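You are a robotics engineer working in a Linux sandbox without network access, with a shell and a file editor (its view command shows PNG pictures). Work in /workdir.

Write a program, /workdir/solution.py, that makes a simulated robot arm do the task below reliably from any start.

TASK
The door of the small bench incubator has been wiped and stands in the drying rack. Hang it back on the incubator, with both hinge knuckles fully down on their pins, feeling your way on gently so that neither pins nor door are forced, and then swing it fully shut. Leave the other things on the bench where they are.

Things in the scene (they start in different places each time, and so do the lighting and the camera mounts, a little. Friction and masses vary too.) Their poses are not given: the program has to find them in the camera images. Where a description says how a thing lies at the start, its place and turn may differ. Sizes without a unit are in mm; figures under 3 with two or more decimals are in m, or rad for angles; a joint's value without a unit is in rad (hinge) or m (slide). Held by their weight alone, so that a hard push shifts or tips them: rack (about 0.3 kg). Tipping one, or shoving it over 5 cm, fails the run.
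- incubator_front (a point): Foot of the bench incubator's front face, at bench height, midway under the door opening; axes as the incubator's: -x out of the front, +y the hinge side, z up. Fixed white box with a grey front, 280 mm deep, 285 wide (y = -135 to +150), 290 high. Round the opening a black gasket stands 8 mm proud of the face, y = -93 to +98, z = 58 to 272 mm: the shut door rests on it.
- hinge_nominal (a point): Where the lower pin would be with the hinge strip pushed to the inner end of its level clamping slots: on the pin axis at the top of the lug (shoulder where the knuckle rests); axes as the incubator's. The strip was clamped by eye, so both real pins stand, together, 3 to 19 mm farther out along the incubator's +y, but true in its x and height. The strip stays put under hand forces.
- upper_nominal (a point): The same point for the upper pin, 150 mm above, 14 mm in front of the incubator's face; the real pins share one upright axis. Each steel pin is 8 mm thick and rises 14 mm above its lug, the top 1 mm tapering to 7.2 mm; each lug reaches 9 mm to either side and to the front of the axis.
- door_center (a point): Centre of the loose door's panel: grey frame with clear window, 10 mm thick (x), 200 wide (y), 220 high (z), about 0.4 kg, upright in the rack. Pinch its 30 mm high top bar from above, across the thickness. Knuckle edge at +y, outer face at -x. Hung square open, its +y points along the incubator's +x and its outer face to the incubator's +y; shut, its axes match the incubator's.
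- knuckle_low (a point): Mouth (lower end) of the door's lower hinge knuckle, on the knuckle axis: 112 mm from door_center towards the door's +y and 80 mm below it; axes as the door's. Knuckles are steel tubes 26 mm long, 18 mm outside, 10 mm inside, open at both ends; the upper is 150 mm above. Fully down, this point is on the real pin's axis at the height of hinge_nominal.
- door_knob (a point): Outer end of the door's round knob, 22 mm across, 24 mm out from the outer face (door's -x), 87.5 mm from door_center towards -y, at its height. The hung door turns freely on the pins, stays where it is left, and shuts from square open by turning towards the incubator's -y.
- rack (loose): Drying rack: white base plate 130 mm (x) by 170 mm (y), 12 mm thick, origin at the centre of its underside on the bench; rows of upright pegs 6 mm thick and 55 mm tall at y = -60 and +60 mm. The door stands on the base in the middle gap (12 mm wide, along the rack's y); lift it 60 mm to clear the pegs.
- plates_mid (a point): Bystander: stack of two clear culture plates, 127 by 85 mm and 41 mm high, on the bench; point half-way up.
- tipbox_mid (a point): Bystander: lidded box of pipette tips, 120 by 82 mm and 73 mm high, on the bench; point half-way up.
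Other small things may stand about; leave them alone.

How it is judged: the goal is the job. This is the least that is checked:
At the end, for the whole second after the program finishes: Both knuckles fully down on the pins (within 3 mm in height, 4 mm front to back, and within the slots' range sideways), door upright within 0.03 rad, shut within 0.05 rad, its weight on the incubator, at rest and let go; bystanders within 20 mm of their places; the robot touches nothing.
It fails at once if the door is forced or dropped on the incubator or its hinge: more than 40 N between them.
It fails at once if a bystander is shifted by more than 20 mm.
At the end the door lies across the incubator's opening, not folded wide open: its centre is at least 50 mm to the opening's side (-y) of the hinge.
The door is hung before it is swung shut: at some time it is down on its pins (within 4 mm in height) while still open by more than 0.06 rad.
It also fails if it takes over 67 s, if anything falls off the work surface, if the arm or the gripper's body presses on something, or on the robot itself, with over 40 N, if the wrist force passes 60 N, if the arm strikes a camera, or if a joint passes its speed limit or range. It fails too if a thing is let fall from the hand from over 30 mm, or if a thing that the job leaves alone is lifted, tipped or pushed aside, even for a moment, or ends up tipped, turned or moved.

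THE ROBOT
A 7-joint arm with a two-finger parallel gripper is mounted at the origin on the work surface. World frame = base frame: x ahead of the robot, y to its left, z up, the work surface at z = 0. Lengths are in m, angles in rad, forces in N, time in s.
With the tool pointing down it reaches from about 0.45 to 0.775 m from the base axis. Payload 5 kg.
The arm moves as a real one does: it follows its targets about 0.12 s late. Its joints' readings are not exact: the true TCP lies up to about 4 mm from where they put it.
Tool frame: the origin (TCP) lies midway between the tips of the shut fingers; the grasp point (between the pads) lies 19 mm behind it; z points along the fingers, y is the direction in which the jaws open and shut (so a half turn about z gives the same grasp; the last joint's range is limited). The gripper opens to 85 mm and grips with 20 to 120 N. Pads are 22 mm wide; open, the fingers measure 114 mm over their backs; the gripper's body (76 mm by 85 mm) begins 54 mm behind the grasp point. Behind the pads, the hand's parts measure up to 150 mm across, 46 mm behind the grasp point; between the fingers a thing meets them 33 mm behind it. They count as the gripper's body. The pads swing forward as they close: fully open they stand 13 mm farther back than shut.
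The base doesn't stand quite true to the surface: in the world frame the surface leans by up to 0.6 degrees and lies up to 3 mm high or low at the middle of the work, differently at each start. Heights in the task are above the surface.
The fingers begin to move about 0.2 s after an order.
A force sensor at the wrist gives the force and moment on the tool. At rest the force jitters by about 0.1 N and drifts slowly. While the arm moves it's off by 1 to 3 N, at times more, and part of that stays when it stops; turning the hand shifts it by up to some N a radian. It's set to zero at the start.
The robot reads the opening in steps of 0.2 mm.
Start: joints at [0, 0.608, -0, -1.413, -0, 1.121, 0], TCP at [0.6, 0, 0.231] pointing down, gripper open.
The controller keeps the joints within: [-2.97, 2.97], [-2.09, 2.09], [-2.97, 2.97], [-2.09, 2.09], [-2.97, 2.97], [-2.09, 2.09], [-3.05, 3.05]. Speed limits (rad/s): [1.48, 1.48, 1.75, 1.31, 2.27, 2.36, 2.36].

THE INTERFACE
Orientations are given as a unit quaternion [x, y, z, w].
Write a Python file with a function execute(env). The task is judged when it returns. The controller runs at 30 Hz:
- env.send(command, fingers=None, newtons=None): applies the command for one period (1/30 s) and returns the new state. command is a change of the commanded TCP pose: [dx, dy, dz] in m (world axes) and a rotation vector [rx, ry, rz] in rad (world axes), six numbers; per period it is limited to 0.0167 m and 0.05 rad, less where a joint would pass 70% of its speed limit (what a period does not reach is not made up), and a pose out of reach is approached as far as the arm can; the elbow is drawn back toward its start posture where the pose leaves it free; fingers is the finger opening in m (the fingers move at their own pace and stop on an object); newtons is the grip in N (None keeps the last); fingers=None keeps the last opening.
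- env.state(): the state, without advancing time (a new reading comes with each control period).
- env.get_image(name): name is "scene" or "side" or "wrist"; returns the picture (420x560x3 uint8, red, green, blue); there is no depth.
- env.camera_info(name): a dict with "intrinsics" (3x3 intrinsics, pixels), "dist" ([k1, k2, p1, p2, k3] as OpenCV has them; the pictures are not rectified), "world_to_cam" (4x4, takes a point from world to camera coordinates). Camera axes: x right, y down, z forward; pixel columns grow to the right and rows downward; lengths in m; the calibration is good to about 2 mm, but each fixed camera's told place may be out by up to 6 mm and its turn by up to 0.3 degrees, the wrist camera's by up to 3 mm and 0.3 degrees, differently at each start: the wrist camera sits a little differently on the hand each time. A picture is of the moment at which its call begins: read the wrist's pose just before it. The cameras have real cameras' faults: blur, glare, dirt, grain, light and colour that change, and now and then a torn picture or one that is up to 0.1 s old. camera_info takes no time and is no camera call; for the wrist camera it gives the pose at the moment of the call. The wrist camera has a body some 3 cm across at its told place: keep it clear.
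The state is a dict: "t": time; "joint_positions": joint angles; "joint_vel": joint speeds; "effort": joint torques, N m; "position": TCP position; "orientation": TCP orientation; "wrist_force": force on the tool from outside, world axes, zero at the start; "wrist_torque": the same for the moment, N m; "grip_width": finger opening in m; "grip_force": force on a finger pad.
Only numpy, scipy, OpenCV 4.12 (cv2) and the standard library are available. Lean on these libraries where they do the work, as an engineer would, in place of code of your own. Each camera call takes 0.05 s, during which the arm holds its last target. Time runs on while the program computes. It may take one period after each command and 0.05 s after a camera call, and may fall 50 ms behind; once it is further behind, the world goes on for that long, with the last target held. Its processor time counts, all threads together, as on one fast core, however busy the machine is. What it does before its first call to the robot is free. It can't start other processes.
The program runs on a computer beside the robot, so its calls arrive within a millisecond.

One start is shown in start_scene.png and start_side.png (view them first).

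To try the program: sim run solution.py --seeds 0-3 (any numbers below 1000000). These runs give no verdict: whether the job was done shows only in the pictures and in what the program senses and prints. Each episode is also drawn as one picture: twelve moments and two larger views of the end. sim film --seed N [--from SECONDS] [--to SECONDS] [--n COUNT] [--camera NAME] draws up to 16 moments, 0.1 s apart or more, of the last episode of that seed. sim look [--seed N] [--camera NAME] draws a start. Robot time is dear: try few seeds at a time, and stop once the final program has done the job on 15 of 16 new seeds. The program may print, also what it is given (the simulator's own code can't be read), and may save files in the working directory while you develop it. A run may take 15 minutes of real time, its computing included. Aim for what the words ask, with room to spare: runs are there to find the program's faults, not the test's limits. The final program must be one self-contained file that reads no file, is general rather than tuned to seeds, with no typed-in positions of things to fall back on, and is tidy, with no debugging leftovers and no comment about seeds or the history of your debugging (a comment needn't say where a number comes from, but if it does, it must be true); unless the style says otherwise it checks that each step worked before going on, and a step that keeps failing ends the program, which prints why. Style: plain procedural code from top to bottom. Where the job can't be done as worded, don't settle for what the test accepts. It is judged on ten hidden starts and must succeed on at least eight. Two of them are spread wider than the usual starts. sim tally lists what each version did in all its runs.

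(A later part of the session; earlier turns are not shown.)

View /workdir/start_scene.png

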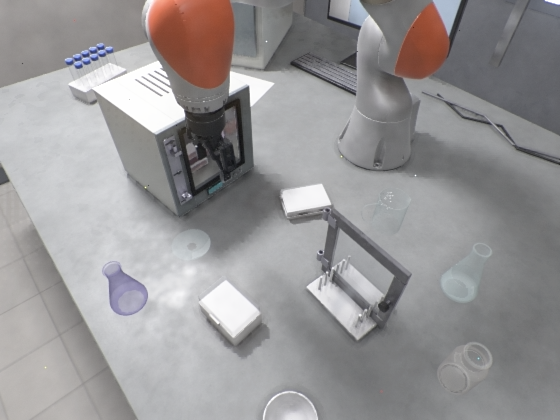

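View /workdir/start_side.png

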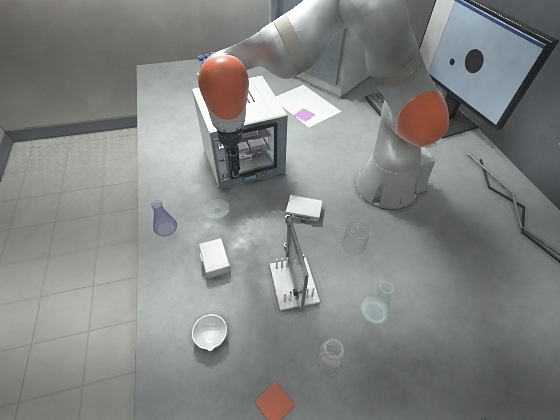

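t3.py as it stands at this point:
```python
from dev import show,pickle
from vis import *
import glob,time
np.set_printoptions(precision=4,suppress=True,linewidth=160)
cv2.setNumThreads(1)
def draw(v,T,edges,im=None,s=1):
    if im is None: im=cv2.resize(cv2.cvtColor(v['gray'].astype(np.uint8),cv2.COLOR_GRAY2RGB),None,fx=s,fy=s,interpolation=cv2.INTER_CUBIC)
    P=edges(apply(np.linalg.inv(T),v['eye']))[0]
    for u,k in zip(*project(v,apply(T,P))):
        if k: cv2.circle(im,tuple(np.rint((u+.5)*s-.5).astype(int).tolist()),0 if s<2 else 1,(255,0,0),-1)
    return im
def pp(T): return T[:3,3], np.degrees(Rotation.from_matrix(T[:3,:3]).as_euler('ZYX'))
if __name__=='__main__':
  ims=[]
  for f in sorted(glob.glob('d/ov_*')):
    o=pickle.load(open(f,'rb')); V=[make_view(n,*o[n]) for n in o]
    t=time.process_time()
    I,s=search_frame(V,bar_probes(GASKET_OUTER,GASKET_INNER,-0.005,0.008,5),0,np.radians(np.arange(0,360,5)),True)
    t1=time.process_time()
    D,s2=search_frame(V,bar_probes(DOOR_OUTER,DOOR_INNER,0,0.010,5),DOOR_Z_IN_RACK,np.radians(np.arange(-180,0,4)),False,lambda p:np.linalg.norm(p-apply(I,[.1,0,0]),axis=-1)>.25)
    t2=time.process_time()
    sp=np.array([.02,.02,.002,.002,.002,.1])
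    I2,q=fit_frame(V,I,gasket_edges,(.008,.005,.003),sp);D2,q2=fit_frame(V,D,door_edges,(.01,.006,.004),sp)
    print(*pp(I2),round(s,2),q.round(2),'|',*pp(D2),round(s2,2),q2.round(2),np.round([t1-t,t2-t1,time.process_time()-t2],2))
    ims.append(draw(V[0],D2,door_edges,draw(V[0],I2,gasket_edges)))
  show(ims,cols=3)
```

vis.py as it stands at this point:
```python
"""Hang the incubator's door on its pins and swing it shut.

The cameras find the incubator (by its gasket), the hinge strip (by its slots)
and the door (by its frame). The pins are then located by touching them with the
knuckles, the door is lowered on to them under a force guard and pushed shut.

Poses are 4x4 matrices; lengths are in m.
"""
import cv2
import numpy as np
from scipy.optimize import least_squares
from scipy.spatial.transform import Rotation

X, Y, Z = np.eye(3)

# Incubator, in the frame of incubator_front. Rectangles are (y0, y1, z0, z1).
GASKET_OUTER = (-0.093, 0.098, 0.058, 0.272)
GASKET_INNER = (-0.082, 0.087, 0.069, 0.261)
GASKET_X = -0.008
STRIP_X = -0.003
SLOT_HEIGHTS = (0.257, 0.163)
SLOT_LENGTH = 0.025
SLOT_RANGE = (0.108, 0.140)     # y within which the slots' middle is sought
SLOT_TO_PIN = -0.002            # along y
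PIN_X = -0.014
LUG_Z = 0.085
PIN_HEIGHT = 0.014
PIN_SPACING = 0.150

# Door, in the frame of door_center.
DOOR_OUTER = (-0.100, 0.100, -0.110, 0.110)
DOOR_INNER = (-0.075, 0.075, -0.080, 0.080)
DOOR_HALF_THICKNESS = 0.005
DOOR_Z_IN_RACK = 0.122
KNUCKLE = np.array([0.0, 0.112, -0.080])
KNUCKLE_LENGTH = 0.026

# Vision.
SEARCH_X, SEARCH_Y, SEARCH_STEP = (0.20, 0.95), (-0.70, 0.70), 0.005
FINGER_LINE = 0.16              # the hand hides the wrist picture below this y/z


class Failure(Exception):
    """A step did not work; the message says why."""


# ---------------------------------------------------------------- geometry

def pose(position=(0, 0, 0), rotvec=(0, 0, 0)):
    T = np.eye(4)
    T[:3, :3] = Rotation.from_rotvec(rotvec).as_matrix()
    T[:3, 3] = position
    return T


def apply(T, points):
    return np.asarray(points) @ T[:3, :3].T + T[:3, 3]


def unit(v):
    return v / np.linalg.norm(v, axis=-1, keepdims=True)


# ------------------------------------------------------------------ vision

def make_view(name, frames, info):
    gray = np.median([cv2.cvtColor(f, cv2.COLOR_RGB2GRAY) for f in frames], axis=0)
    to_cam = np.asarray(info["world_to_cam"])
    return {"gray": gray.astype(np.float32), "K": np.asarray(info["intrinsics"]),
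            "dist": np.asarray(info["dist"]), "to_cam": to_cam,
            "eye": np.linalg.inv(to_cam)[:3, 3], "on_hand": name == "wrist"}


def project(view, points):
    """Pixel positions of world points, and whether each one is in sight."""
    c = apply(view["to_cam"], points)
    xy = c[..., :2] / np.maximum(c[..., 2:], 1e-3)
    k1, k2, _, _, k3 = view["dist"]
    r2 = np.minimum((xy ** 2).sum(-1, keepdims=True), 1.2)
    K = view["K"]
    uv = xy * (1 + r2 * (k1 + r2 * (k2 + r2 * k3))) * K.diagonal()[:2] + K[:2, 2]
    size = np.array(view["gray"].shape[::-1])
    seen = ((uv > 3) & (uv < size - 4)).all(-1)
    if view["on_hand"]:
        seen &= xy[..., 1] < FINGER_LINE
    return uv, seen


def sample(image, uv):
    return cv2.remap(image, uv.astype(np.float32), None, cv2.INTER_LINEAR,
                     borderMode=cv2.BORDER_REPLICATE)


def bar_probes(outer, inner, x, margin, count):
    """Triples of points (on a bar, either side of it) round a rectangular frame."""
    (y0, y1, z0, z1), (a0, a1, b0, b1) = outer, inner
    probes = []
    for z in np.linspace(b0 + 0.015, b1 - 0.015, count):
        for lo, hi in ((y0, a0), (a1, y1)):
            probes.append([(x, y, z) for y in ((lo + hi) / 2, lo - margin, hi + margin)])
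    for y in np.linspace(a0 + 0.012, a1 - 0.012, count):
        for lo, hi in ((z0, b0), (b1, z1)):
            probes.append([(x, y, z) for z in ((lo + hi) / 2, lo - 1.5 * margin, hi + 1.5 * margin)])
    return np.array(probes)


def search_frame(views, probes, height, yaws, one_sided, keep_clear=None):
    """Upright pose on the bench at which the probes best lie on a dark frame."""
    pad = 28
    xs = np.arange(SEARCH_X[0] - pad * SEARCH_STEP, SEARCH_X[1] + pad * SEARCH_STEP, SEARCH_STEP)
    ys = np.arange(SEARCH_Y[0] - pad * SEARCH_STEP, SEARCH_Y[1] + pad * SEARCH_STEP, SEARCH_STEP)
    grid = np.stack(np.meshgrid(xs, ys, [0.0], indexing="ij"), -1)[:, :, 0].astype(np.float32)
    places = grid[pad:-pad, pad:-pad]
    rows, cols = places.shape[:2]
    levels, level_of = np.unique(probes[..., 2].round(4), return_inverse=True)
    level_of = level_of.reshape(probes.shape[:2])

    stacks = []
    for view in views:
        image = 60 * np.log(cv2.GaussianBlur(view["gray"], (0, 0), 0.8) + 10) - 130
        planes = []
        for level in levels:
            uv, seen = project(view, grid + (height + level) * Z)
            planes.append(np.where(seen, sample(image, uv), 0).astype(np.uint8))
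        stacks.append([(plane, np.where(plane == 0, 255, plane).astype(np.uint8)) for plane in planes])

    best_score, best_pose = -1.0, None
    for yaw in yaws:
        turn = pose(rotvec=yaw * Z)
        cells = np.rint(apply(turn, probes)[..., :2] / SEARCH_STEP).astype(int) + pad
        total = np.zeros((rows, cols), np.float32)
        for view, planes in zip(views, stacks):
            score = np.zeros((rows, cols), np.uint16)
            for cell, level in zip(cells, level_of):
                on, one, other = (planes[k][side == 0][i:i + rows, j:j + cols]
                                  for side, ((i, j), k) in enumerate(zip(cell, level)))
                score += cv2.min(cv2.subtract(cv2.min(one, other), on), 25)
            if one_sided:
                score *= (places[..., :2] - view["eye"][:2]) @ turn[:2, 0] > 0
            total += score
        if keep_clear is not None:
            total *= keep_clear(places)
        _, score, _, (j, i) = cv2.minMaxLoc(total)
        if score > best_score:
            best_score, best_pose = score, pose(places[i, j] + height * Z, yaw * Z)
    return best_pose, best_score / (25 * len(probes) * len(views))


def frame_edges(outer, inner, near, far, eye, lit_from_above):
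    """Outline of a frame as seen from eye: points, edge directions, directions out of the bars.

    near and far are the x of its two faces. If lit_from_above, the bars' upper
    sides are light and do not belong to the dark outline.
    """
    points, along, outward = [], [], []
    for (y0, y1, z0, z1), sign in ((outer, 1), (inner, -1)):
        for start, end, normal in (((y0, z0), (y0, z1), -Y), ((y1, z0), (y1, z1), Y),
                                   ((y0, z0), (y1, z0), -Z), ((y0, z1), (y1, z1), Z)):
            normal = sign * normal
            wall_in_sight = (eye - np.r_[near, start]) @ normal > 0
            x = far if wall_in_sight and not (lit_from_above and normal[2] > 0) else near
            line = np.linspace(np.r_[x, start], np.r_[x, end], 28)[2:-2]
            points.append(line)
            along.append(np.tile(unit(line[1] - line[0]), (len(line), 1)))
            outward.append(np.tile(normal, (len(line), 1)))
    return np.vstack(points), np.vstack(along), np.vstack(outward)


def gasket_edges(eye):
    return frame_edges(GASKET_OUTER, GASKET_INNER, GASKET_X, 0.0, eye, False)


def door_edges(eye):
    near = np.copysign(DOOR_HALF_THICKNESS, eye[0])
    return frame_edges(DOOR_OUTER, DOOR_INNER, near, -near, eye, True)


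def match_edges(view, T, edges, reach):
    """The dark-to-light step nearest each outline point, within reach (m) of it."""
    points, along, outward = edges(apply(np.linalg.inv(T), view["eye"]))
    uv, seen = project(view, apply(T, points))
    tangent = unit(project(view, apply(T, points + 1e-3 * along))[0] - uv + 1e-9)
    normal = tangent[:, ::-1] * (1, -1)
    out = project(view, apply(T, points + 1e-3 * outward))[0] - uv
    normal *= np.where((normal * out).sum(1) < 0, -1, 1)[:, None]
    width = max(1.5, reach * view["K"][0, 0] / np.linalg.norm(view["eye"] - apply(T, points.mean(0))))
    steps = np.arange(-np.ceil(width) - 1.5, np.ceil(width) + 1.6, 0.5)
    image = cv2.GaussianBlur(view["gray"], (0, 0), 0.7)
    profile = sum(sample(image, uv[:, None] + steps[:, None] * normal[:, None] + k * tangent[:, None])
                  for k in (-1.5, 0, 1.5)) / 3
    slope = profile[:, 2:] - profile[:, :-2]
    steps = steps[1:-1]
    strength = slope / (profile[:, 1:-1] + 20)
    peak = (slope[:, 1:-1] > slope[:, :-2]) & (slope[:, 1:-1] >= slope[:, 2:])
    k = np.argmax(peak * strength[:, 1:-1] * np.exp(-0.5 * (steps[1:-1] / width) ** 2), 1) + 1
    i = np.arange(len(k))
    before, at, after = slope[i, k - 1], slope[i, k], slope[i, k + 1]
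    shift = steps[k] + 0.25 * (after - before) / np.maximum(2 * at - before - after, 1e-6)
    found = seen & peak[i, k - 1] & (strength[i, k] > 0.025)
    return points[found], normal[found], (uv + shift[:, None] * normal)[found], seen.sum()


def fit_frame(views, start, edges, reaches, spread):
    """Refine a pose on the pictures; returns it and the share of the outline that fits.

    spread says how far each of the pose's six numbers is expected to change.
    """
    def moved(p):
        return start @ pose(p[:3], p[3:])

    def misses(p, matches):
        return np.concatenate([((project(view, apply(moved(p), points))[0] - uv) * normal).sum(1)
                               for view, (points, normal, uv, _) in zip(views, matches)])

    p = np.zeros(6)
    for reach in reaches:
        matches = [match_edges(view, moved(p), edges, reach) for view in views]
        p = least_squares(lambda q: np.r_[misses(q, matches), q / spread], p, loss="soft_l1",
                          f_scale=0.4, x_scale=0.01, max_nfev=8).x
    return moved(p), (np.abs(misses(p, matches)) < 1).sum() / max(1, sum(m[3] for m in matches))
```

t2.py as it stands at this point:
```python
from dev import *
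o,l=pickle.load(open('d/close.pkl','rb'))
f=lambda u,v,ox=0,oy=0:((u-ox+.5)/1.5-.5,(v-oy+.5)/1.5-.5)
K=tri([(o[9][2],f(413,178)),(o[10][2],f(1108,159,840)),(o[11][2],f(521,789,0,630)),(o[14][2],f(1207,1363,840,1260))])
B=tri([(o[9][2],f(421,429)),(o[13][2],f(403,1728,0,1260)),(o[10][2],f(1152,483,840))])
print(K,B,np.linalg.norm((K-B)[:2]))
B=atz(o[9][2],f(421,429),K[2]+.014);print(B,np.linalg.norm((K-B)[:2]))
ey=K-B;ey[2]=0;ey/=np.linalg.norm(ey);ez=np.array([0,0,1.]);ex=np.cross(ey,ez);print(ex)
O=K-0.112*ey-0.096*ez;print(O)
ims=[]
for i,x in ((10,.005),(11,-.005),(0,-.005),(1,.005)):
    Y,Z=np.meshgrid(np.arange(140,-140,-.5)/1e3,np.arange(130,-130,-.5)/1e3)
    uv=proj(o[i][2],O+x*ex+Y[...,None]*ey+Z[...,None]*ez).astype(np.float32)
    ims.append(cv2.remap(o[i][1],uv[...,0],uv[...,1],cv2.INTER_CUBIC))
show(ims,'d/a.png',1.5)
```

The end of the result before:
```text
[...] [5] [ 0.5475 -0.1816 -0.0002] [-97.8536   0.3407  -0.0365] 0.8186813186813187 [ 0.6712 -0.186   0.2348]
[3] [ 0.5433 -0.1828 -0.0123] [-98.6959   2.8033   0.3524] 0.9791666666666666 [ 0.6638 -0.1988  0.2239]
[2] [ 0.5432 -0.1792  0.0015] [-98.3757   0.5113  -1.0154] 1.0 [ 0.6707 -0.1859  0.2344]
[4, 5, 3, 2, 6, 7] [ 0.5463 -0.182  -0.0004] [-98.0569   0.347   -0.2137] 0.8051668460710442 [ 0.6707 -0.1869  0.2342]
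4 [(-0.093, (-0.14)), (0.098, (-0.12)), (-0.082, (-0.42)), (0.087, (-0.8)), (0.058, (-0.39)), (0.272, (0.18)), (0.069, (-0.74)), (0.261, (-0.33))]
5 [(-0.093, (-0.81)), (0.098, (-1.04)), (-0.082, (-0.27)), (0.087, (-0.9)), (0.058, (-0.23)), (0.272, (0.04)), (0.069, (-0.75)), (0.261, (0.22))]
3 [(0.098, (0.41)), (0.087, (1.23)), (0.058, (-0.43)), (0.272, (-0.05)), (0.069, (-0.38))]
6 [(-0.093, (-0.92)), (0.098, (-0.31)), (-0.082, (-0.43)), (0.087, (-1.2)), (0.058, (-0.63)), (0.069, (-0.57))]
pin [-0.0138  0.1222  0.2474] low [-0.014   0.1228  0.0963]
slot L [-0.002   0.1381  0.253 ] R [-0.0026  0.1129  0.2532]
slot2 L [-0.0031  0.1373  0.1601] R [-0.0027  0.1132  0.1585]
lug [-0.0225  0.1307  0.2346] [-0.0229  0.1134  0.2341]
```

```bash
cd /workdir; python3 - <<'E'
s=open('vis.py').read()
s=s.replace("GASKET_INNER = (-0.082, 0.087, 0.069, 0.261)","GASKET_INNER = (-0.083, 0.088, 0.068, 0.262)")
s=s.replace("STRIP_X = -0.003","STRIP_X = -0.0025").replace("(0.257, 0.163)","(0.2535, 0.160)").replace("SLOT_TO_PIN = -0.002 ","SLOT_TO_PIN = -0.003 ").replace("(0.108, 0.140)","(0.108, 0.142)")
s=s.replace("(0.20, 0.95), (-0.70, 0.70), 0.005","(0.28, 0.85), (-0.60, 0.65), 0.005")
s=s.replace('''        p = least_squares(lambda q: np.r_[misses(q, matches), q / spread], p, loss="soft_l1",
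                          f_scale=0.4, x_scale=0.01, max_nfev=8).x''','''        p = least_squares(lambda q: np.r_[0.3 * np.arcsinh(2 * misses(q, matches)), q / spread],
                          p, x_scale=0.01, max_nfev=8).x''')
a=s.index("def search_frame"); b=s.index("def frame_edges")
s=s[:a]+'''def rack_probes():
    """Triples of points (on the bench, two on the white base) along the rack's sides."""
    z = RACK_TOP - DOOR_Z_IN_RACK
    return np.array([[(side * (RACK_HALF_WIDTH + step), y, z) for step in (0.022, -0.008, -0.018)]
                     for side in (-1, 1) for y in (-0.04, -0.015, 0.015, 0.04)])


def search_bench(views, probes, height, yaws, contrast, allowed):
    """The likeliest upright poses, best first: each triple's first point should be its darkest.

    Every height that the probes use is rectified once, so that a probe's values
    for all places on the bench are one slice of an array.
    """
    pad = 28
    xs, ys = (np.arange(lo - pad * SEARCH_STEP, hi + pad * SEARCH_STEP, SEARCH_STEP)
              for lo, hi in (SEARCH_X, SEARCH_Y))
    grid = np.stack(np.meshgrid(xs, ys, [0.0], indexing="ij"), -1)[:, :, 0]
    places = grid[pad:-pad, pad:-pad]
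    rows, cols = places.shape[:2]
    levels, level_of = np.unique(probes[..., 2].round(4), return_inverse=True)
    level_of = level_of.reshape(probes.shape[:2])

    stacks = []
    for view in views:
        image = 60 * np.log(cv2.GaussianBlur(view["gray"], (0, 0), 0.8) + 10) - 130
        planes = []
        for level in levels:
            uv, seen = project(view, grid + (height + level) * Z)
            plane = sample(image, uv).astype(np.uint8)
            planes.append((np.where(seen, plane, 0), np.where(seen, plane, 255)))
        stacks.append(planes)

    found = []
    for yaw in yaws:
        turn = pose(rotvec=yaw * Z)
        cells = np.rint(apply(turn, probes)[..., :2] / SEARCH_STEP).astype(int) + pad
        score = np.zeros((rows, cols), np.uint16)
        for planes in stacks:
            for cell, level in zip(cells, level_of):
                dark, one, other = (planes[k][n == 0][i:i + rows, j:j + cols]
                                    for n, ((i, j), k) in enumerate(zip(cell, level)))
                score += cv2.min(cv2.subtract(cv2.min(one, other), dark), contrast)
        _, best, _, (j, i) = cv2.minMaxLoc(score * allowed(places, turn[:3, 0]))
        found.append((best, pose(places[i, j] + height * Z, yaw * Z)))
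    found.sort(key=lambda item: -item[0])
    return [T for _, T in found]


'''+s[b:]
s=s.replace("DOOR_Z_IN_RACK = 0.122\n","DOOR_Z_IN_RACK = 0.122\nRACK_TOP, RACK_HALF_WIDTH = 0.012, 0.065\nKNOB = np.array([-0.020, -0.0875, 0.0])\n")
s+='''

def best_fit(views, candidates, edges, reaches):
    """Fit the first few candidates as upright things on the bench and keep the best."""
    spread = np.array([0.02, 0.02, 0.002, 0.003, 0.003, 0.1])
    return max((fit_frame(views, T, edges, reaches, spread) for T in candidates), key=lambda fit: fit[1])


def find_incubator(views):
    eye = views[0]["eye"]
    candidates = search_bench(views, bar_probes(GASKET_OUTER, GASKET_INNER, GASKET_X / 2, 0.008, 5), 0.0,
                              np.radians(np.arange(0, 360, 6)), 25,
                              lambda places, x_axis: places @ x_axis > eye @ x_axis)
    return best_fit(views, candidates[:2], gasket_edges, (0.008, 0.005, 0.003))


def find_door(views, incubator):
    """The door's pose in the rack, but for which of its edges has the knuckles."""
    probes = np.vstack([bar_probes(DOOR_OUTER, DOOR_INNER, 0.0, 0.010, 5), rack_probes()])
    in_front = []

    def allowed(places, _):
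        if not in_front:
            in_front.append(apply(np.linalg.inv(incubator), places)[..., 0] < -0.08)
        return in_front[0]

    candidates = search_bench(views, probes, DOOR_Z_IN_RACK, np.radians(np.arange(0, 180, 4)), 10, allowed)
    return best_fit(views, candidates[:4], door_edges, (0.010, 0.006, 0.004))


def knuckle_evidence(views, door):
    """How much the pictures show knuckles and a dark knob where this pose has them."""
    angles = np.linspace(0, 2 * np.pi, 12, endpoint=False)
    circle = np.c_[np.cos(angles), np.sin(angles), 0 * angles]
    disc = np.array([radius * circle for radius in (0.002, 0.005, 0.007, 0.009)])
    ball = np.array([0.005 * circle[:, [2, 0, 1]]])
    evidence = 0.0
    for view in views:
        image = np.log(cv2.GaussianBlur(view["gray"], (0, 0), 0.6) + 10)
        for rise in (0, PIN_SPACING):
            rim = KNUCKLE + (rise + KNUCKLE_LENGTH) * Z + disc
            evidence += sample(image, project(view, apply(door, rim))[0]).std()
        evidence -= 0.5 * sample(image, project(view, apply(door, KNOB + ball))[0]).mean()
    return evidence


def find_slots(view, incubator):
    """y of the middle of the hinge strip's dark slots, and their contrast."""
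    step, edge = 0.00025, 0.003
    half = SLOT_LENGTH / 2
    ys = np.arange(SLOT_RANGE[0] - half - edge, SLOT_RANGE[1] + half + edge, step)
    image = np.log(view["gray"] + 10)
    ends = np.ones(round(edge / step))
    kernel = np.r_[ends, -ends, np.zeros(round((SLOT_LENGTH - 2 * edge) / step)), -ends, ends] / (2 * len(ends))
    response = 0.0
    for height in SLOT_HEIGHTS:
        points = np.array([[(STRIP_X, y, height + dz) for y in ys] for dz in (-0.001, 0, 0.001)])
        profile = sample(image, project(view, apply(incubator, points))[0]).mean(0)
        response = response + np.correlate(profile, kernel) / len(SLOT_HEIGHTS)
    best = np.argmax(response)
    return ys[best] + step * (len(kernel) - 1) / 2, response[best]
'''
open('vis.py','w').write(s)
E
cat > t5.py <<'E'
from t3 import *
ims=[]
for f in sorted(glob.glob('d/ov_*')):
    o=pickle.load(open(f,'rb')); V=[make_view(n,*o[n]) for n in o]
    t=time.process_time()
    I,q=find_incubator(V);t1=time.process_time();D,q2=find_door(V,I)
    print(*pp(I),q.round(2),'|',*pp(D),q2.round(2),np.round([t1-t,time.process_time()-t1],2),[round(float(knuckle_evidence([v],D)-knuckle_evidence([v],D@pose(rotvec=np.pi*Z))),2) for v in V])
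    ims.append(draw(V[1],D,door_edges,draw(V[1],I,gasket_edges))[50:350,130:430])
show(ims,cols=4,s=1.5)
o,l=pickle.load(open('d/close.pkl','rb'))
V=[make_view(x[0],[x[1]],x[2]) for x in o]
I=pose([0.5477,-0.1876,0],np.radians(-96.3)*Z)
sp=np.array([.02,.02,.005,.005,.005,.1])
for i in (4,5,2,1):
    I2,q=fit_frame([V[i]],I,gasket_edges,(.008,.004,.002,.002),sp); print(i,*pp(I2),q,find_slots(V[i],I2))
E
python3 t5.py
```

View /workdir/d/a.png

```text
[ 0.4994 -0.1866 -0.0027] [-88.4927  -0.018    0.0297] 0.93 | [0.5708 0.1833 0.1222] [ 5.8762 -0.1186 -0.0416] 0.61 [0.73 1.04] [-0.58, -0.24]
[ 0.5375 -0.1651  0.0023] [-97.9545  -0.0799  -0.0369] 0.79 | [0.4892 0.3802 0.124 ] [ 3.7635  0.0312 -0.0264] 0.49 [0.84 1.11] [-0.59, 0.09]
[ 0.5571 -0.1559  0.0025] [-96.0969  -0.0545  -0.0413] 0.75 | [0.4916 0.3334 0.1273] [33.2578  0.021   0.0164] 0.64 [0.9  1.11] [-0.61, -0.82]
[ 0.5051 -0.1144 -0.0032] [-81.8668   0.0196  -0.0207] 0.9 | [0.4498 0.2508 0.121 ] [20.2589 -0.0057 -0.0067] 0.64 [1.02 1.17] [-0.4, -0.62]
[ 0.5443 -0.1313 -0.0021] [-93.2513   0.0818  -0.0053] 0.94 | [0.5879 0.2275 0.1231] [-6.3844 -0.0151  0.0002] 0.58 [1.07 0.84] [-0.6, -0.19]
[ 0.53   -0.1802 -0.0027] [-92.2584   0.0879  -0.0361] 0.89 | [0.6178 0.2151 0.1225] [173.6283   0.0414   0.007 ] 0.67 [0.79 1.13] [0.35, 0.26]
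[ 0.5009 -0.1193 -0.0045] [-85.911    0.031   -0.0055] 0.79 | [0.4747 0.3145 0.1185] [168.3222  -0.0075   0.0323] 0.66 [0.92 1.15] [0.58, 0.23]
[ 0.5365 -0.1133  0.0049] [-94.7332   0.0394  -0.0022] 0.83 | [0.5371 0.3578 0.1275] [24.1905 -0.0803  0.0348] 0.66 [1.   1.01] [-0.57, -0.57]
[ 0.5282 -0.1659  0.0028] [-83.2454   0.0143  -0.0216] 0.82 | [0.5223 0.3564 0.1262] [167.9408   0.0197   0.0255] 0.53 [0.76 0.85] [0.58, 0.11]
[ 0.5552 -0.1855 -0.0009] [-96.0419   0.0274  -0.0303] 0.87 | [0.4309 0.2696 0.1215] [ 1.8842 -0.0257 -0.022 ] 0.73 [1.02 1.2 ] [-0.42, -0.13]
[ 0.5266 -0.1591  0.0019] [-97.8334  -0.1071   0.0131] 0.71 | [0.5761 0.1984 0.1256] [22.2131 -0.0284 -0.0034] 0.56 [0.79 0.83] [-0.67, -0.28]
[ 0.5259 -0.113   0.0027] [-96.3588  -0.0512   0.0251] 0.87 | [0.5769 0.2792 0.1225] [175.2258   0.0941   0.0381] 0.66 [0.83 1.05] [0.35, 0.04]
4 [ 0.5463 -0.1831 -0.0012] [-97.5822   0.0721  -0.0987] 0.9322916666666666 (np.float64(0.12612500000000001), np.float64(0.3837202886740366))
5 [ 0.5461 -0.1828 -0.0019] [-97.8256   0.2305  -0.0635] 0.9453551912568307 (np.float64(0.12587500000000001), np.float64(0.37378774086634337))
2 [ 0.5449 -0.1804  0.0018] [-97.8208   0.1165  -0.1022] 0.8896103896103896 (np.float64(0.12462500000000001), np.float64(0.2844150265057881))
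1 [ 0.5443 -0.1802 -0.0002] [-97.6382  -0.0084  -0.0424] 0.9635416666666666 (np.float64(0.12562500000000001), np.float64(0.36718036731084236))
```

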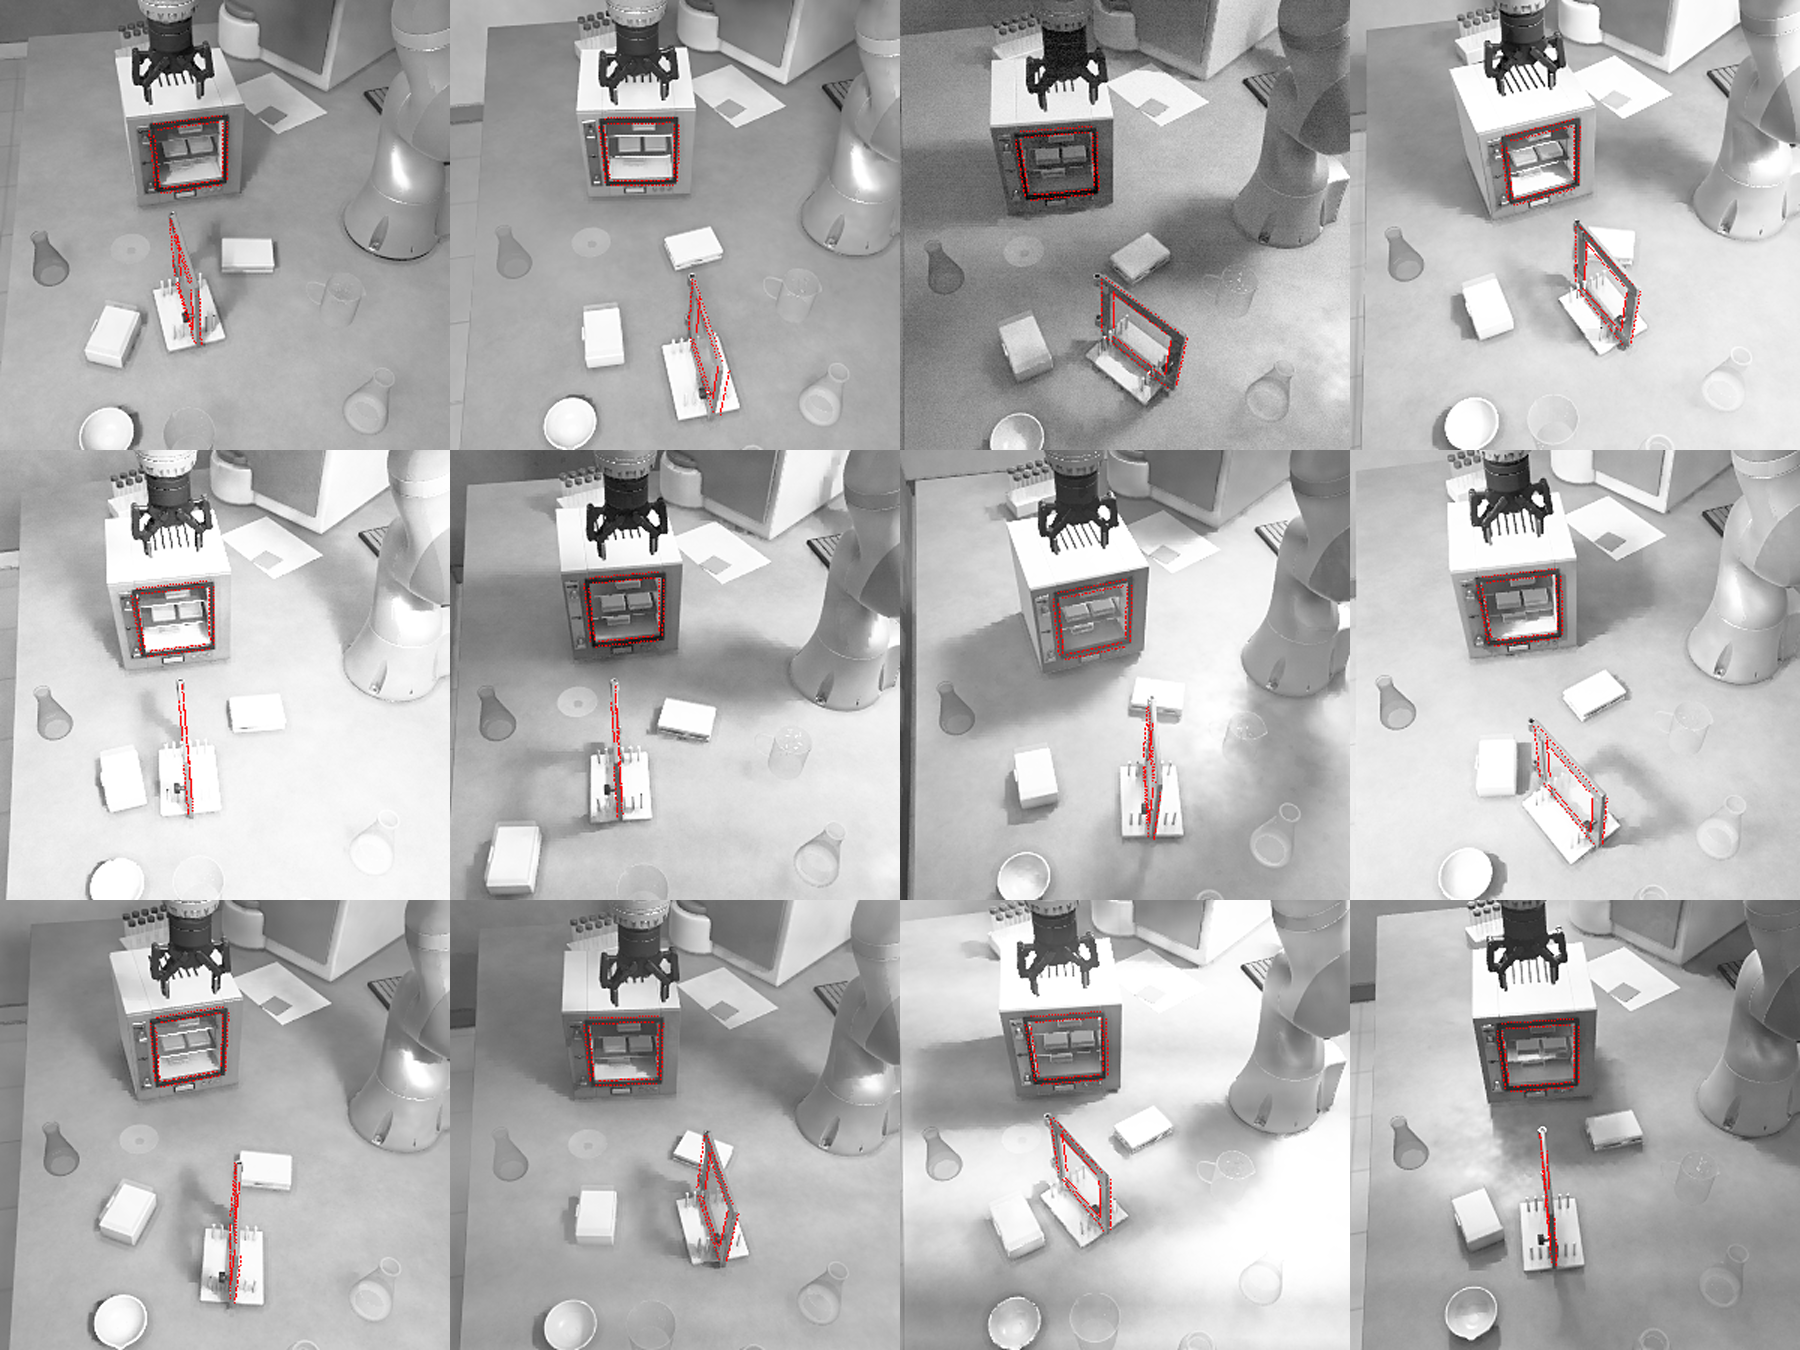

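```bash
cd /workdir; python3 - <<'E'
s=open('vis.py').read()
s=s.replace("import cv2\n","from types import SimpleNamespace\n\nimport cv2\n")
s=s.replace('''

class Failure''','''
# Arm and hand.
RATE = 30
SHOULDER = np.array([0.0, 0.0, 0.36])
WRIST_TO_TCP = 0.30
EASY_REACH = 0.785              # from shoulder to wrist, short of a straight elbow
DOWN = np.diag([1.0, -1.0, -1.0, 1.0])
PAD_HALF_WIDTH = 0.011
GRIP_DEPTH = 0.031              # finger tips below the door's top edge
GRIP_FORCE = 100
BUMP_FORCE = 18                 # ends any move that should have been free

# Feeling for the pins.
TOUCH_DISTANCE = 0.013          # between the axes when a knuckle touches a pin's side
TOUCH_LEAD = 0.004              # how far the door's tilt puts one knuckle ahead of the other
TOUCH_SPEED = 0.006
TOUCH_FORCE = 1.5
SEAT_FORCE = 5.0


class Failure''',1)
s+='''

# ------------------------------------------------------------------ motion

def tcp(arm):
    return pose(arm.state["position"], Rotation.from_quat(arm.state["orientation"]).as_rotvec())


def turn_between(a, b):
    return Rotation.from_matrix(b[:3, :3] @ a[:3, :3].T).as_rotvec()


def heading(T):
    """Turn of the tool's x from the direction away from the base: about minus the last joint."""
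    return np.angle(complex(*T[:2, 0]) / complex(*T[:2, 3]))


def step(arm, target, **hand):
    """One control period towards a commanded pose."""
    change = np.r_[target[:3, 3] - arm.target[:3, 3], turn_between(arm.target, target)]
    arm.state = arm.env.send(change, **hand)
    arm.target = target


def hold(arm, periods, **hand):
    """Stand still; returns the mean force and moment."""
    readings = []
    for _ in range(periods):
        step(arm, arm.target, **hand)
        readings.append(np.r_[arm.state["wrist_force"], arm.state["wrist_torque"]])
    return np.mean(readings, axis=0)


def follow(arm, path, seconds, limit=BUMP_FORCE, **hand):
    """Follow path(u), u from 0 to 1, smoothly; give way and fail on meeting anything."""
    rest = np.array(arm.state["wrist_force"])
    for u in np.linspace(0, 1, int(np.ceil(seconds * RATE)) + 1)[1:]:
        step(arm, path(u * u * (3 - 2 * u)), **hand)
        if np.linalg.norm(arm.state["wrist_force"] - rest) > limit:
            step(arm, tcp(arm))
            raise Failure("the hand or the door ran into something")


def glide(arm, goal, speed=0.35, spin=1.3, **options):
    """Command a straight move, turning the way the last joint has room for."""
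    start = arm.target
    shift, turn = goal[:3, 3] - start[:3, 3], turn_between(start, goal)
    if abs(heading(goal) - heading(start) - turn[2]) > np.pi:
        turn = turn - 2 * np.pi * unit(turn)

    def path(u):
        T = pose(rotvec=u * turn) @ start
        T[:3, 3] = start[:3, 3] + u * shift
        return T

    distance, angle = np.linalg.norm(shift), np.linalg.norm(turn)
    follow(arm, path, max(1.5 * distance / speed, 1.5 * angle / spin, 2.4 * np.sqrt(distance), 0.25), **options)


def move(arm, goal, **options):
    """Go to a pose and come to rest, making up what the joints' speed limits cut off."""
    for _ in range(4):
        glide(arm, goal, **options)
        for _ in range(20):
            before = tcp(arm)
            hold(arm, 1)
            if np.abs(tcp(arm) - before).max() < 2e-4:
                break
        if np.linalg.norm(tcp(arm)[:3, 3] - goal[:3, 3]) < 0.001:
            return
        arm.target = tcp(arm)
    raise Failure("a pose is out of the arm's reach")


def within_reach(T):
    """The pose, drawn in level towards the base if the elbow would be too straight."""
    wrist = T[:3, 3] - WRIST_TO_TCP * T[:3, 2] - SHOULDER
    excess = np.linalg.norm(wrist[:2]) - np.sqrt(EASY_REACH ** 2 - wrist[2] ** 2)
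    return pose(-max(excess, 0) * unit(wrist * (1, 1, 0))) @ T


def feel(arm, direction, travel, speed, force):
    """Creep along a direction until something pushes back.

    Returns the pose at the contact and the force and moment there, or None.
    """
    rest = hold(arm, 4)
    start = arm.target
    for distance in np.arange(0, travel + 0.12 * speed, speed / RATE):
        step(arm, pose(distance * direction) @ start)
        load = np.r_[arm.state["wrist_force"], arm.state["wrist_torque"]] - rest
        if -load[:3] @ direction > force or np.linalg.norm(load[:3]) > 2 * force + 2:
            contact = tcp(arm)
            step(arm, pose(((contact[:3, 3] - arm.target[:3, 3]) @ direction) * direction) @ arm.target)
            return contact, load
    return None


def set_fingers(arm, opening, newtons=None):
    """Work the fingers and wait until they stop; returns the opening."""
    hold(arm, 9, fingers=opening, newtons=newtons)
    for _ in range(20):
        before = arm.state["grip_width"]
        hold(arm, 3)
        if abs(arm.state["grip_width"] - before) < 3e-4:
            break
    return arm.state["grip_width"]


def look(arm, name):
    """A view from three pictures, whose median drops grain and a torn frame."""
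    info = arm.env.camera_info(name)
    return make_view(name, [arm.env.get_image(name) for _ in range(3)], info)


# ------------------------------------------------------------------- steps

def survey(arm):
    """Rough poses of the incubator and the door from the fixed cameras."""
    move(arm, pose((-0.05, 0, 0.20)) @ arm.target @ pose(rotvec=1.2 * Z))
    for _ in range(3):
        views = [look(arm, "scene"), look(arm, "side")]
        incubator, incubator_fit = find_incubator(views)
        door, door_fit = find_door(views, incubator)
        print("survey", incubator_fit, door_fit)
        if incubator_fit > 0.5 and door_fit > 0.35:
            return incubator, door, views
    raise Failure("the fixed cameras do not show the incubator and the door")


def measure_incubator(arm, rough):
    """The incubator's pose and the lower pin's frame, from the wrist camera."""
    spread = np.array([0.02, 0.02, 0.006, 0.005, 0.005, 0.1])
    for y in (0.04, 0.0, 0.08):
        move(arm, within_reach(rough @ pose((-0.15, y, 0.255)) @ DOWN @ pose(rotvec=0.8 * Y)))
        view = look(arm, "wrist")
        incubator, fit = fit_frame([view], rough, gasket_edges, (0.010, 0.006, 0.003, 0.002), spread)
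        slot_y, contrast = find_slots(view, incubator)
        print("incubator", fit, slot_y, contrast, incubator[:3, 3], incubator[:3, 2], incubator[:3, 3] - rough[:3, 3])
        if fit > 0.6 and contrast > 0.08:
            return incubator, incubator @ pose((PIN_X, slot_y + SLOT_TO_PIN, LUG_Z))
    raise Failure("the wrist camera does not show the gasket and the hinge strip's slots")


def measure_door(arm, rough, fixed_views):
    """The door's pose from the wrist camera, and the hand's pose for gripping it."""
    half_turn = pose(rotvec=np.pi * Z)
    along_door = pose((0, 0, DOOR_OUTER[3]), np.pi / 2 * Z) @ DOWN
    if not -2.6 < heading(rough @ along_door) < np.pi - 2.6:
        rough = rough @ half_turn
    to_base = -np.sign(rough[:3, 0] @ rough[:3, 3])
    spread = np.array([0.02, 0.02, 0.006, 0.005, 0.01, 0.1])
    views = []
    for side, roll in ((0.09, 0.55), (-0.05, -0.3), (0.05, 0.35), (-0.09, -0.5)):
        aside = pose((to_base * side, -0.05, 0.045))
        move(arm, within_reach(rough @ aside @ along_door @ pose(rotvec=to_base * roll * X)))
        views.append(look(arm, "wrist"))
        if len(views) < 2:
            continue
        door, fit = fit_frame(views, rough, door_edges, (0.010, 0.006, 0.003, 0.002), spread)
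        print("door", fit, door[:3, 3], door[:3, 2], door[:3, 3] - rough[:3, 3])
        if fit > 0.45:
            break
    else:
        raise Failure("the wrist camera does not show the door's frame")

    # The door may lean in the rack's gap; the jaws will set it upright about its top bar.
    lean = np.arcsin(door[2, 0])
    top = pose((0, 0, DOOR_OUTER[3] - GRIP_DEPTH / 2))
    door = door @ top @ pose(rotvec=lean * Y) @ np.linalg.inv(top)
    grip = door @ along_door @ pose(GRIP_DEPTH * Z)
    views += fixed_views
    print("ends", knuckle_evidence(views, door) - knuckle_evidence(views, door @ half_turn))
    return max(door, door @ half_turn, key=lambda T: knuckle_evidence(views, T)), grip


def pick_door(arm, grip):
    """Pinch the top bar and lift the door clear of the rack."""
    move(arm, pose(0.06 * Z) @ grip, fingers=0.045)
    move(arm, grip, speed=0.12, limit=10)
    empty = hold(arm, 4)
    width = set_fingers(arm, 0.0, GRIP_FORCE)
    if abs(width - 2 * DOOR_HALF_THICKNESS) > 0.004:
        raise Failure(f"the fingers closed to {width * 1000:.0f} mm, not on the door's top bar")
    print("grip", width, hold(arm, 3) - empty)
    move(arm, pose(0.075 * Z) @ grip, speed=0.12)
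    weight = (empty - hold(arm, 4))[2]
    print("weight", weight)
    if not 1.5 < weight < 6.5:
        raise Failure(f"the hand carries {weight:.1f} N, which is not the door alone")


def hand_at(hinge, in_hand, low, upper, height):
    """Hand pose that puts the knuckles at these (x, y) in the hinge's frame, door square open."""
    tilt = np.cross(Z, np.r_[np.subtract(upper, low), 0]) / PIN_SPACING
    return hinge @ pose(np.r_[low, height], tilt) @ np.linalg.inv(in_hand)


def knuckles_at(hinge, in_hand, hand):
    """Both knuckles' mouths in the hinge's frame."""
    return apply(np.linalg.inv(hinge) @ hand @ in_hand, [(0, 0, 0), (0, 0, PIN_SPACING)])


def carry_door(arm, goal):
    """Over the things on the bench to above the goal, then down."""
    above = within_reach(pose(0.08 * Z) @ goal)
    start = pose((above[2, 3] - arm.target[2, 3]) * Z) @ arm.target
    glide(arm, within_reach(start))
    move(arm, above, speed=0.3, spin=1.0)
    move(arm, goal, speed=0.12, limit=10)


def find_pins(arm, hinge, in_hand):
    """(x, y) of both pins in the hinge's frame, by touching each from the front and from the side.

    The door is tilted so that only the wanted knuckle can touch.
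    """
    height = PIN_HEIGHT / 2
    pins = np.zeros((2, 2))
    touches = [[], []]
    for direction, order in ((X[:2], (0, 1)), (-Y[:2], (1, 0))):
        for gap, k in zip((0.007, 0.003), order):
            spots = pins - (TOUCH_DISTANCE + gap + TOUCH_LEAD) * direction
            spots[k] += TOUCH_LEAD * direction
            move(arm, hand_at(hinge, in_hand, *spots, height), speed=0.06, limit=10)
            felt = feel(arm, hinge[:3, :2] @ direction, 2 * gap + 0.002, TOUCH_SPEED, TOUCH_FORCE)
            if felt is None:
                raise Failure("no pin where the cameras put it")
            spot = knuckles_at(hinge, in_hand, felt[0])[k, :2]
            print("touch", arm.state["t"], k, spot * 1000, felt[1][:3] @ hinge[:3, :3], felt[1][3:] @ hinge[:3, :3])
            touches[k].append(spot)
            shift = (spot + TOUCH_DISTANCE * direction - pins[k]) @ direction * direction
            pins[[k] if k == order[1] else [0, 1]] += shift
        if len(touches[0]) == 1:
            pins -= 0.0005 * direction
            corner = pins - (TOUCH_DISTANCE + 0.003) * X[:2]
            glide(arm, hand_at(hinge, in_hand, *corner, height), speed=0.06, limit=10)
            glide(arm, hand_at(hinge, in_hand, *(corner + (TOUCH_DISTANCE + 0.005) * Y[:2]), height), speed=0.06, limit=10)
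    for k in (0, 1):
        pins[k] = least_squares(lambda p: np.linalg.norm(touches[k] - p, axis=1) - TOUCH_DISTANCE,
                                pins[k], x_scale=1e-3, gtol=None).x
    print("pins", pins * 1000)
    return pins


def lower_door(arm, hinge, in_hand, pins):
    """Lower the knuckles over the pins until they rest on the lugs."""
    clear = PIN_HEIGHT + 0.006
    aside = pins + (TOUCH_DISTANCE + 0.003) * Y[:2]
    glide(arm, hand_at(hinge, in_hand, *aside, PIN_HEIGHT / 2), speed=0.06, limit=10)
    glide(arm, hand_at(hinge, in_hand, *aside, clear), speed=0.06, limit=10)
    move(arm, hand_at(hinge, in_hand, *pins, clear), speed=0.06, limit=10)
    felt = feel(arm, -hinge[:3, 2], clear + 0.007, 0.008, SEAT_FORCE)
    height = knuckles_at(hinge, in_hand, felt[0])[0, 2]
    print("seat", arm.state["t"], height * 1000, felt[1][:3] @ hinge[:3, :3], felt[1][3:] @ hinge[:3, :3])
    if height > 0.006:
        raise Failure("not on")


def shut_door(arm, incubator, axis):
    """Swing the door most of the way between loose jaws, then push it home with the finger tips."""
    if set_fingers(arm, 0.026, 20) < 0.02:
        raise Failure("the fingers did not let go of the door")

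    def swung(T, angle):
        return axis @ pose(rotvec=angle * Z) @ np.linalg.inv(axis) @ T

    start, ajar = arm.target, np.radians(35)
    follow(arm, lambda u: swung(start, u * (np.pi / 2 - ajar)), 2.2, limit=10)
    move(arm, pose((GRIP_DEPTH + 0.015) * Z) @ arm.target, speed=0.15)

    outside = DOOR_HALF_THICKNESS + PAD_HALF_WIDTH
    depth = 0.020
    home = axis @ pose((-outside, -0.165, DOOR_OUTER[3] - KNUCKLE[2] - depth))
    home[:3, :3] = start[:3, :3]

    def pusher(angle):
        T = swung(home, -angle)
        T[:3, :3] = home[:3, :3]
        return T

    first, last = ajar + 0.22, 0.05
    move(arm, pose((depth + 0.015) * Z) @ pusher(first), fingers=0.0)
    move(arm, pusher(first), speed=0.12, limit=10)
    follow(arm, lambda u: pusher(first + u * (last - first)), 2.2, limit=10)
    felt = feel(arm, axis[:3, 0], 0.018, 0.008, 4.0)
    print("shut", arm.state["t"], felt and (apply(np.linalg.inv(home), felt[0][:3, 3]) @ home[:3,:3].T @ axis[:3,:3], apply(np.linalg.inv(incubator), felt[0][:3, 3]), felt[1]))
    glide(arm, pose(-0.02 * axis[:3, 0]) @ arm.target, speed=0.06)
    move(arm, pose(0.08 * Z - 0.03 * axis[:3, 0]) @ arm.target)


def execute(env):
    arm = SimpleNamespace(env=env, state=env.state())
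    arm.target = tcp(arm)
    try:
        incubator, door, fixed_views = survey(arm)
        incubator, hinge = measure_incubator(arm, incubator)
        door, grip = measure_door(arm, door, fixed_views)
        pick_door(arm, grip)
        in_hand = np.linalg.inv(grip) @ door @ pose(KNUCKLE, np.pi / 2 * Z)
        front = -(TOUCH_DISTANCE + 0.012) * X[:2]
        carry_door(arm, hand_at(hinge, in_hand, front, front, PIN_HEIGHT / 2))
        pins = find_pins(arm, hinge, in_hand)
        lower_door(arm, hinge, in_hand, pins)
        shut_door(arm, incubator, tcp(arm) @ in_hand)
        print("The door is hung and shut.")
    except Failure as failure:
        print(f"Stopped: {failure}.")
'''
open('solution.py','w').write(s)
E
cat > wrap.txt <<'E'


_execute = execute
def execute(env):
    import pickle, time, builtins
    np.set_printoptions(precision=4, suppress=True, linewidth=170)
    log, imgs, notes = [], [], []
    class W:
        def state(s): return env.state()
        def camera_info(s, n): return env.camera_info(n)
        def get_image(s, n):
            ci = env.camera_info(n); im = env.get_image(n); imgs.append((n, im, ci, env.state()['t'])); return im
        def send(s, c, **k):
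            st = env.send(c, **k); log.append((np.array(c), st)); return st
    try:
        _execute(W())
        for n in ('wrist', 'scene', 'side'): W().get_image(n)
    finally:
        pickle.dump((log, imgs), open(f'/workdir/d/run_{env.camera_info("scene")["world_to_cam"][0,3]:.4f}.pkl', 'wb'))
        print('log', f'{env.camera_info("scene")["world_to_cam"][0,3]:.4f}')
E
cat solution.py wrap.txt > devrun.py; sim run devrun.py --seeds 0
```

```text
seed 0: ran (30.91 s, 0.81 s of it while the program computed)
  peaks (forces smoothed over 0.04 s; joint_speed as a share of its limit): {'wrist_N': 5.2, 'joint_speed': 0.7}
  printed:
    survey 0.7317708333333334 0.5130208333333334
    incubator 0.953125 0.12612500000000001 0.28441240390141787 [ 0.5459 -0.183  -0.0017] [ 0.0008 -0.0036  1.    ] [ 0.0022 -0.0027 -0.0033]
    door 0.5454545454545454 [0.5153 0.4343 0.125 ] [-0.006  -0.0034  1.    ] [-0.0002  0.0019  0.0013]
    ends 1.4969254
    grip 0.008424 [-0.0074  0.0342  3.8956  0.0345 -0.073   0.0241]
    weight 3.725681657182326
    touch 21.5583 0 [-10.7871  -0.0608] [-1.9914 -0.3334 -0.0032] [-0.0259  0.589  -0.0131]
    touch 22.6917 1 [-12.1194  -0.0536] [-3.0014 -0.0378  0.6394] [-0.0062  0.6322 -0.0082]
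    touch 25.7917 1 [ 0.3702 11.4654] [-0.1189  1.7595  0.5606] [0.4062 0.0138 0.2166]
    touch 27.3583 0 [ 1.713  10.3741] [-0.5519  1.671   0.0348] [0.4033 0.0024 0.1058]
    pins [[ 1.9578 -2.6236]
     [ 0.7968 -1.5276]]
    seat 29.4583 15.192068117935747 [-1.1108 -0.214   5.6002] [-0.0269 -0.1741  0.001 ]
    Stopped: not on.
    log 0.2792
seed 0 drawn, picture: /workdir/pics/film_15_0.png
1 run
```

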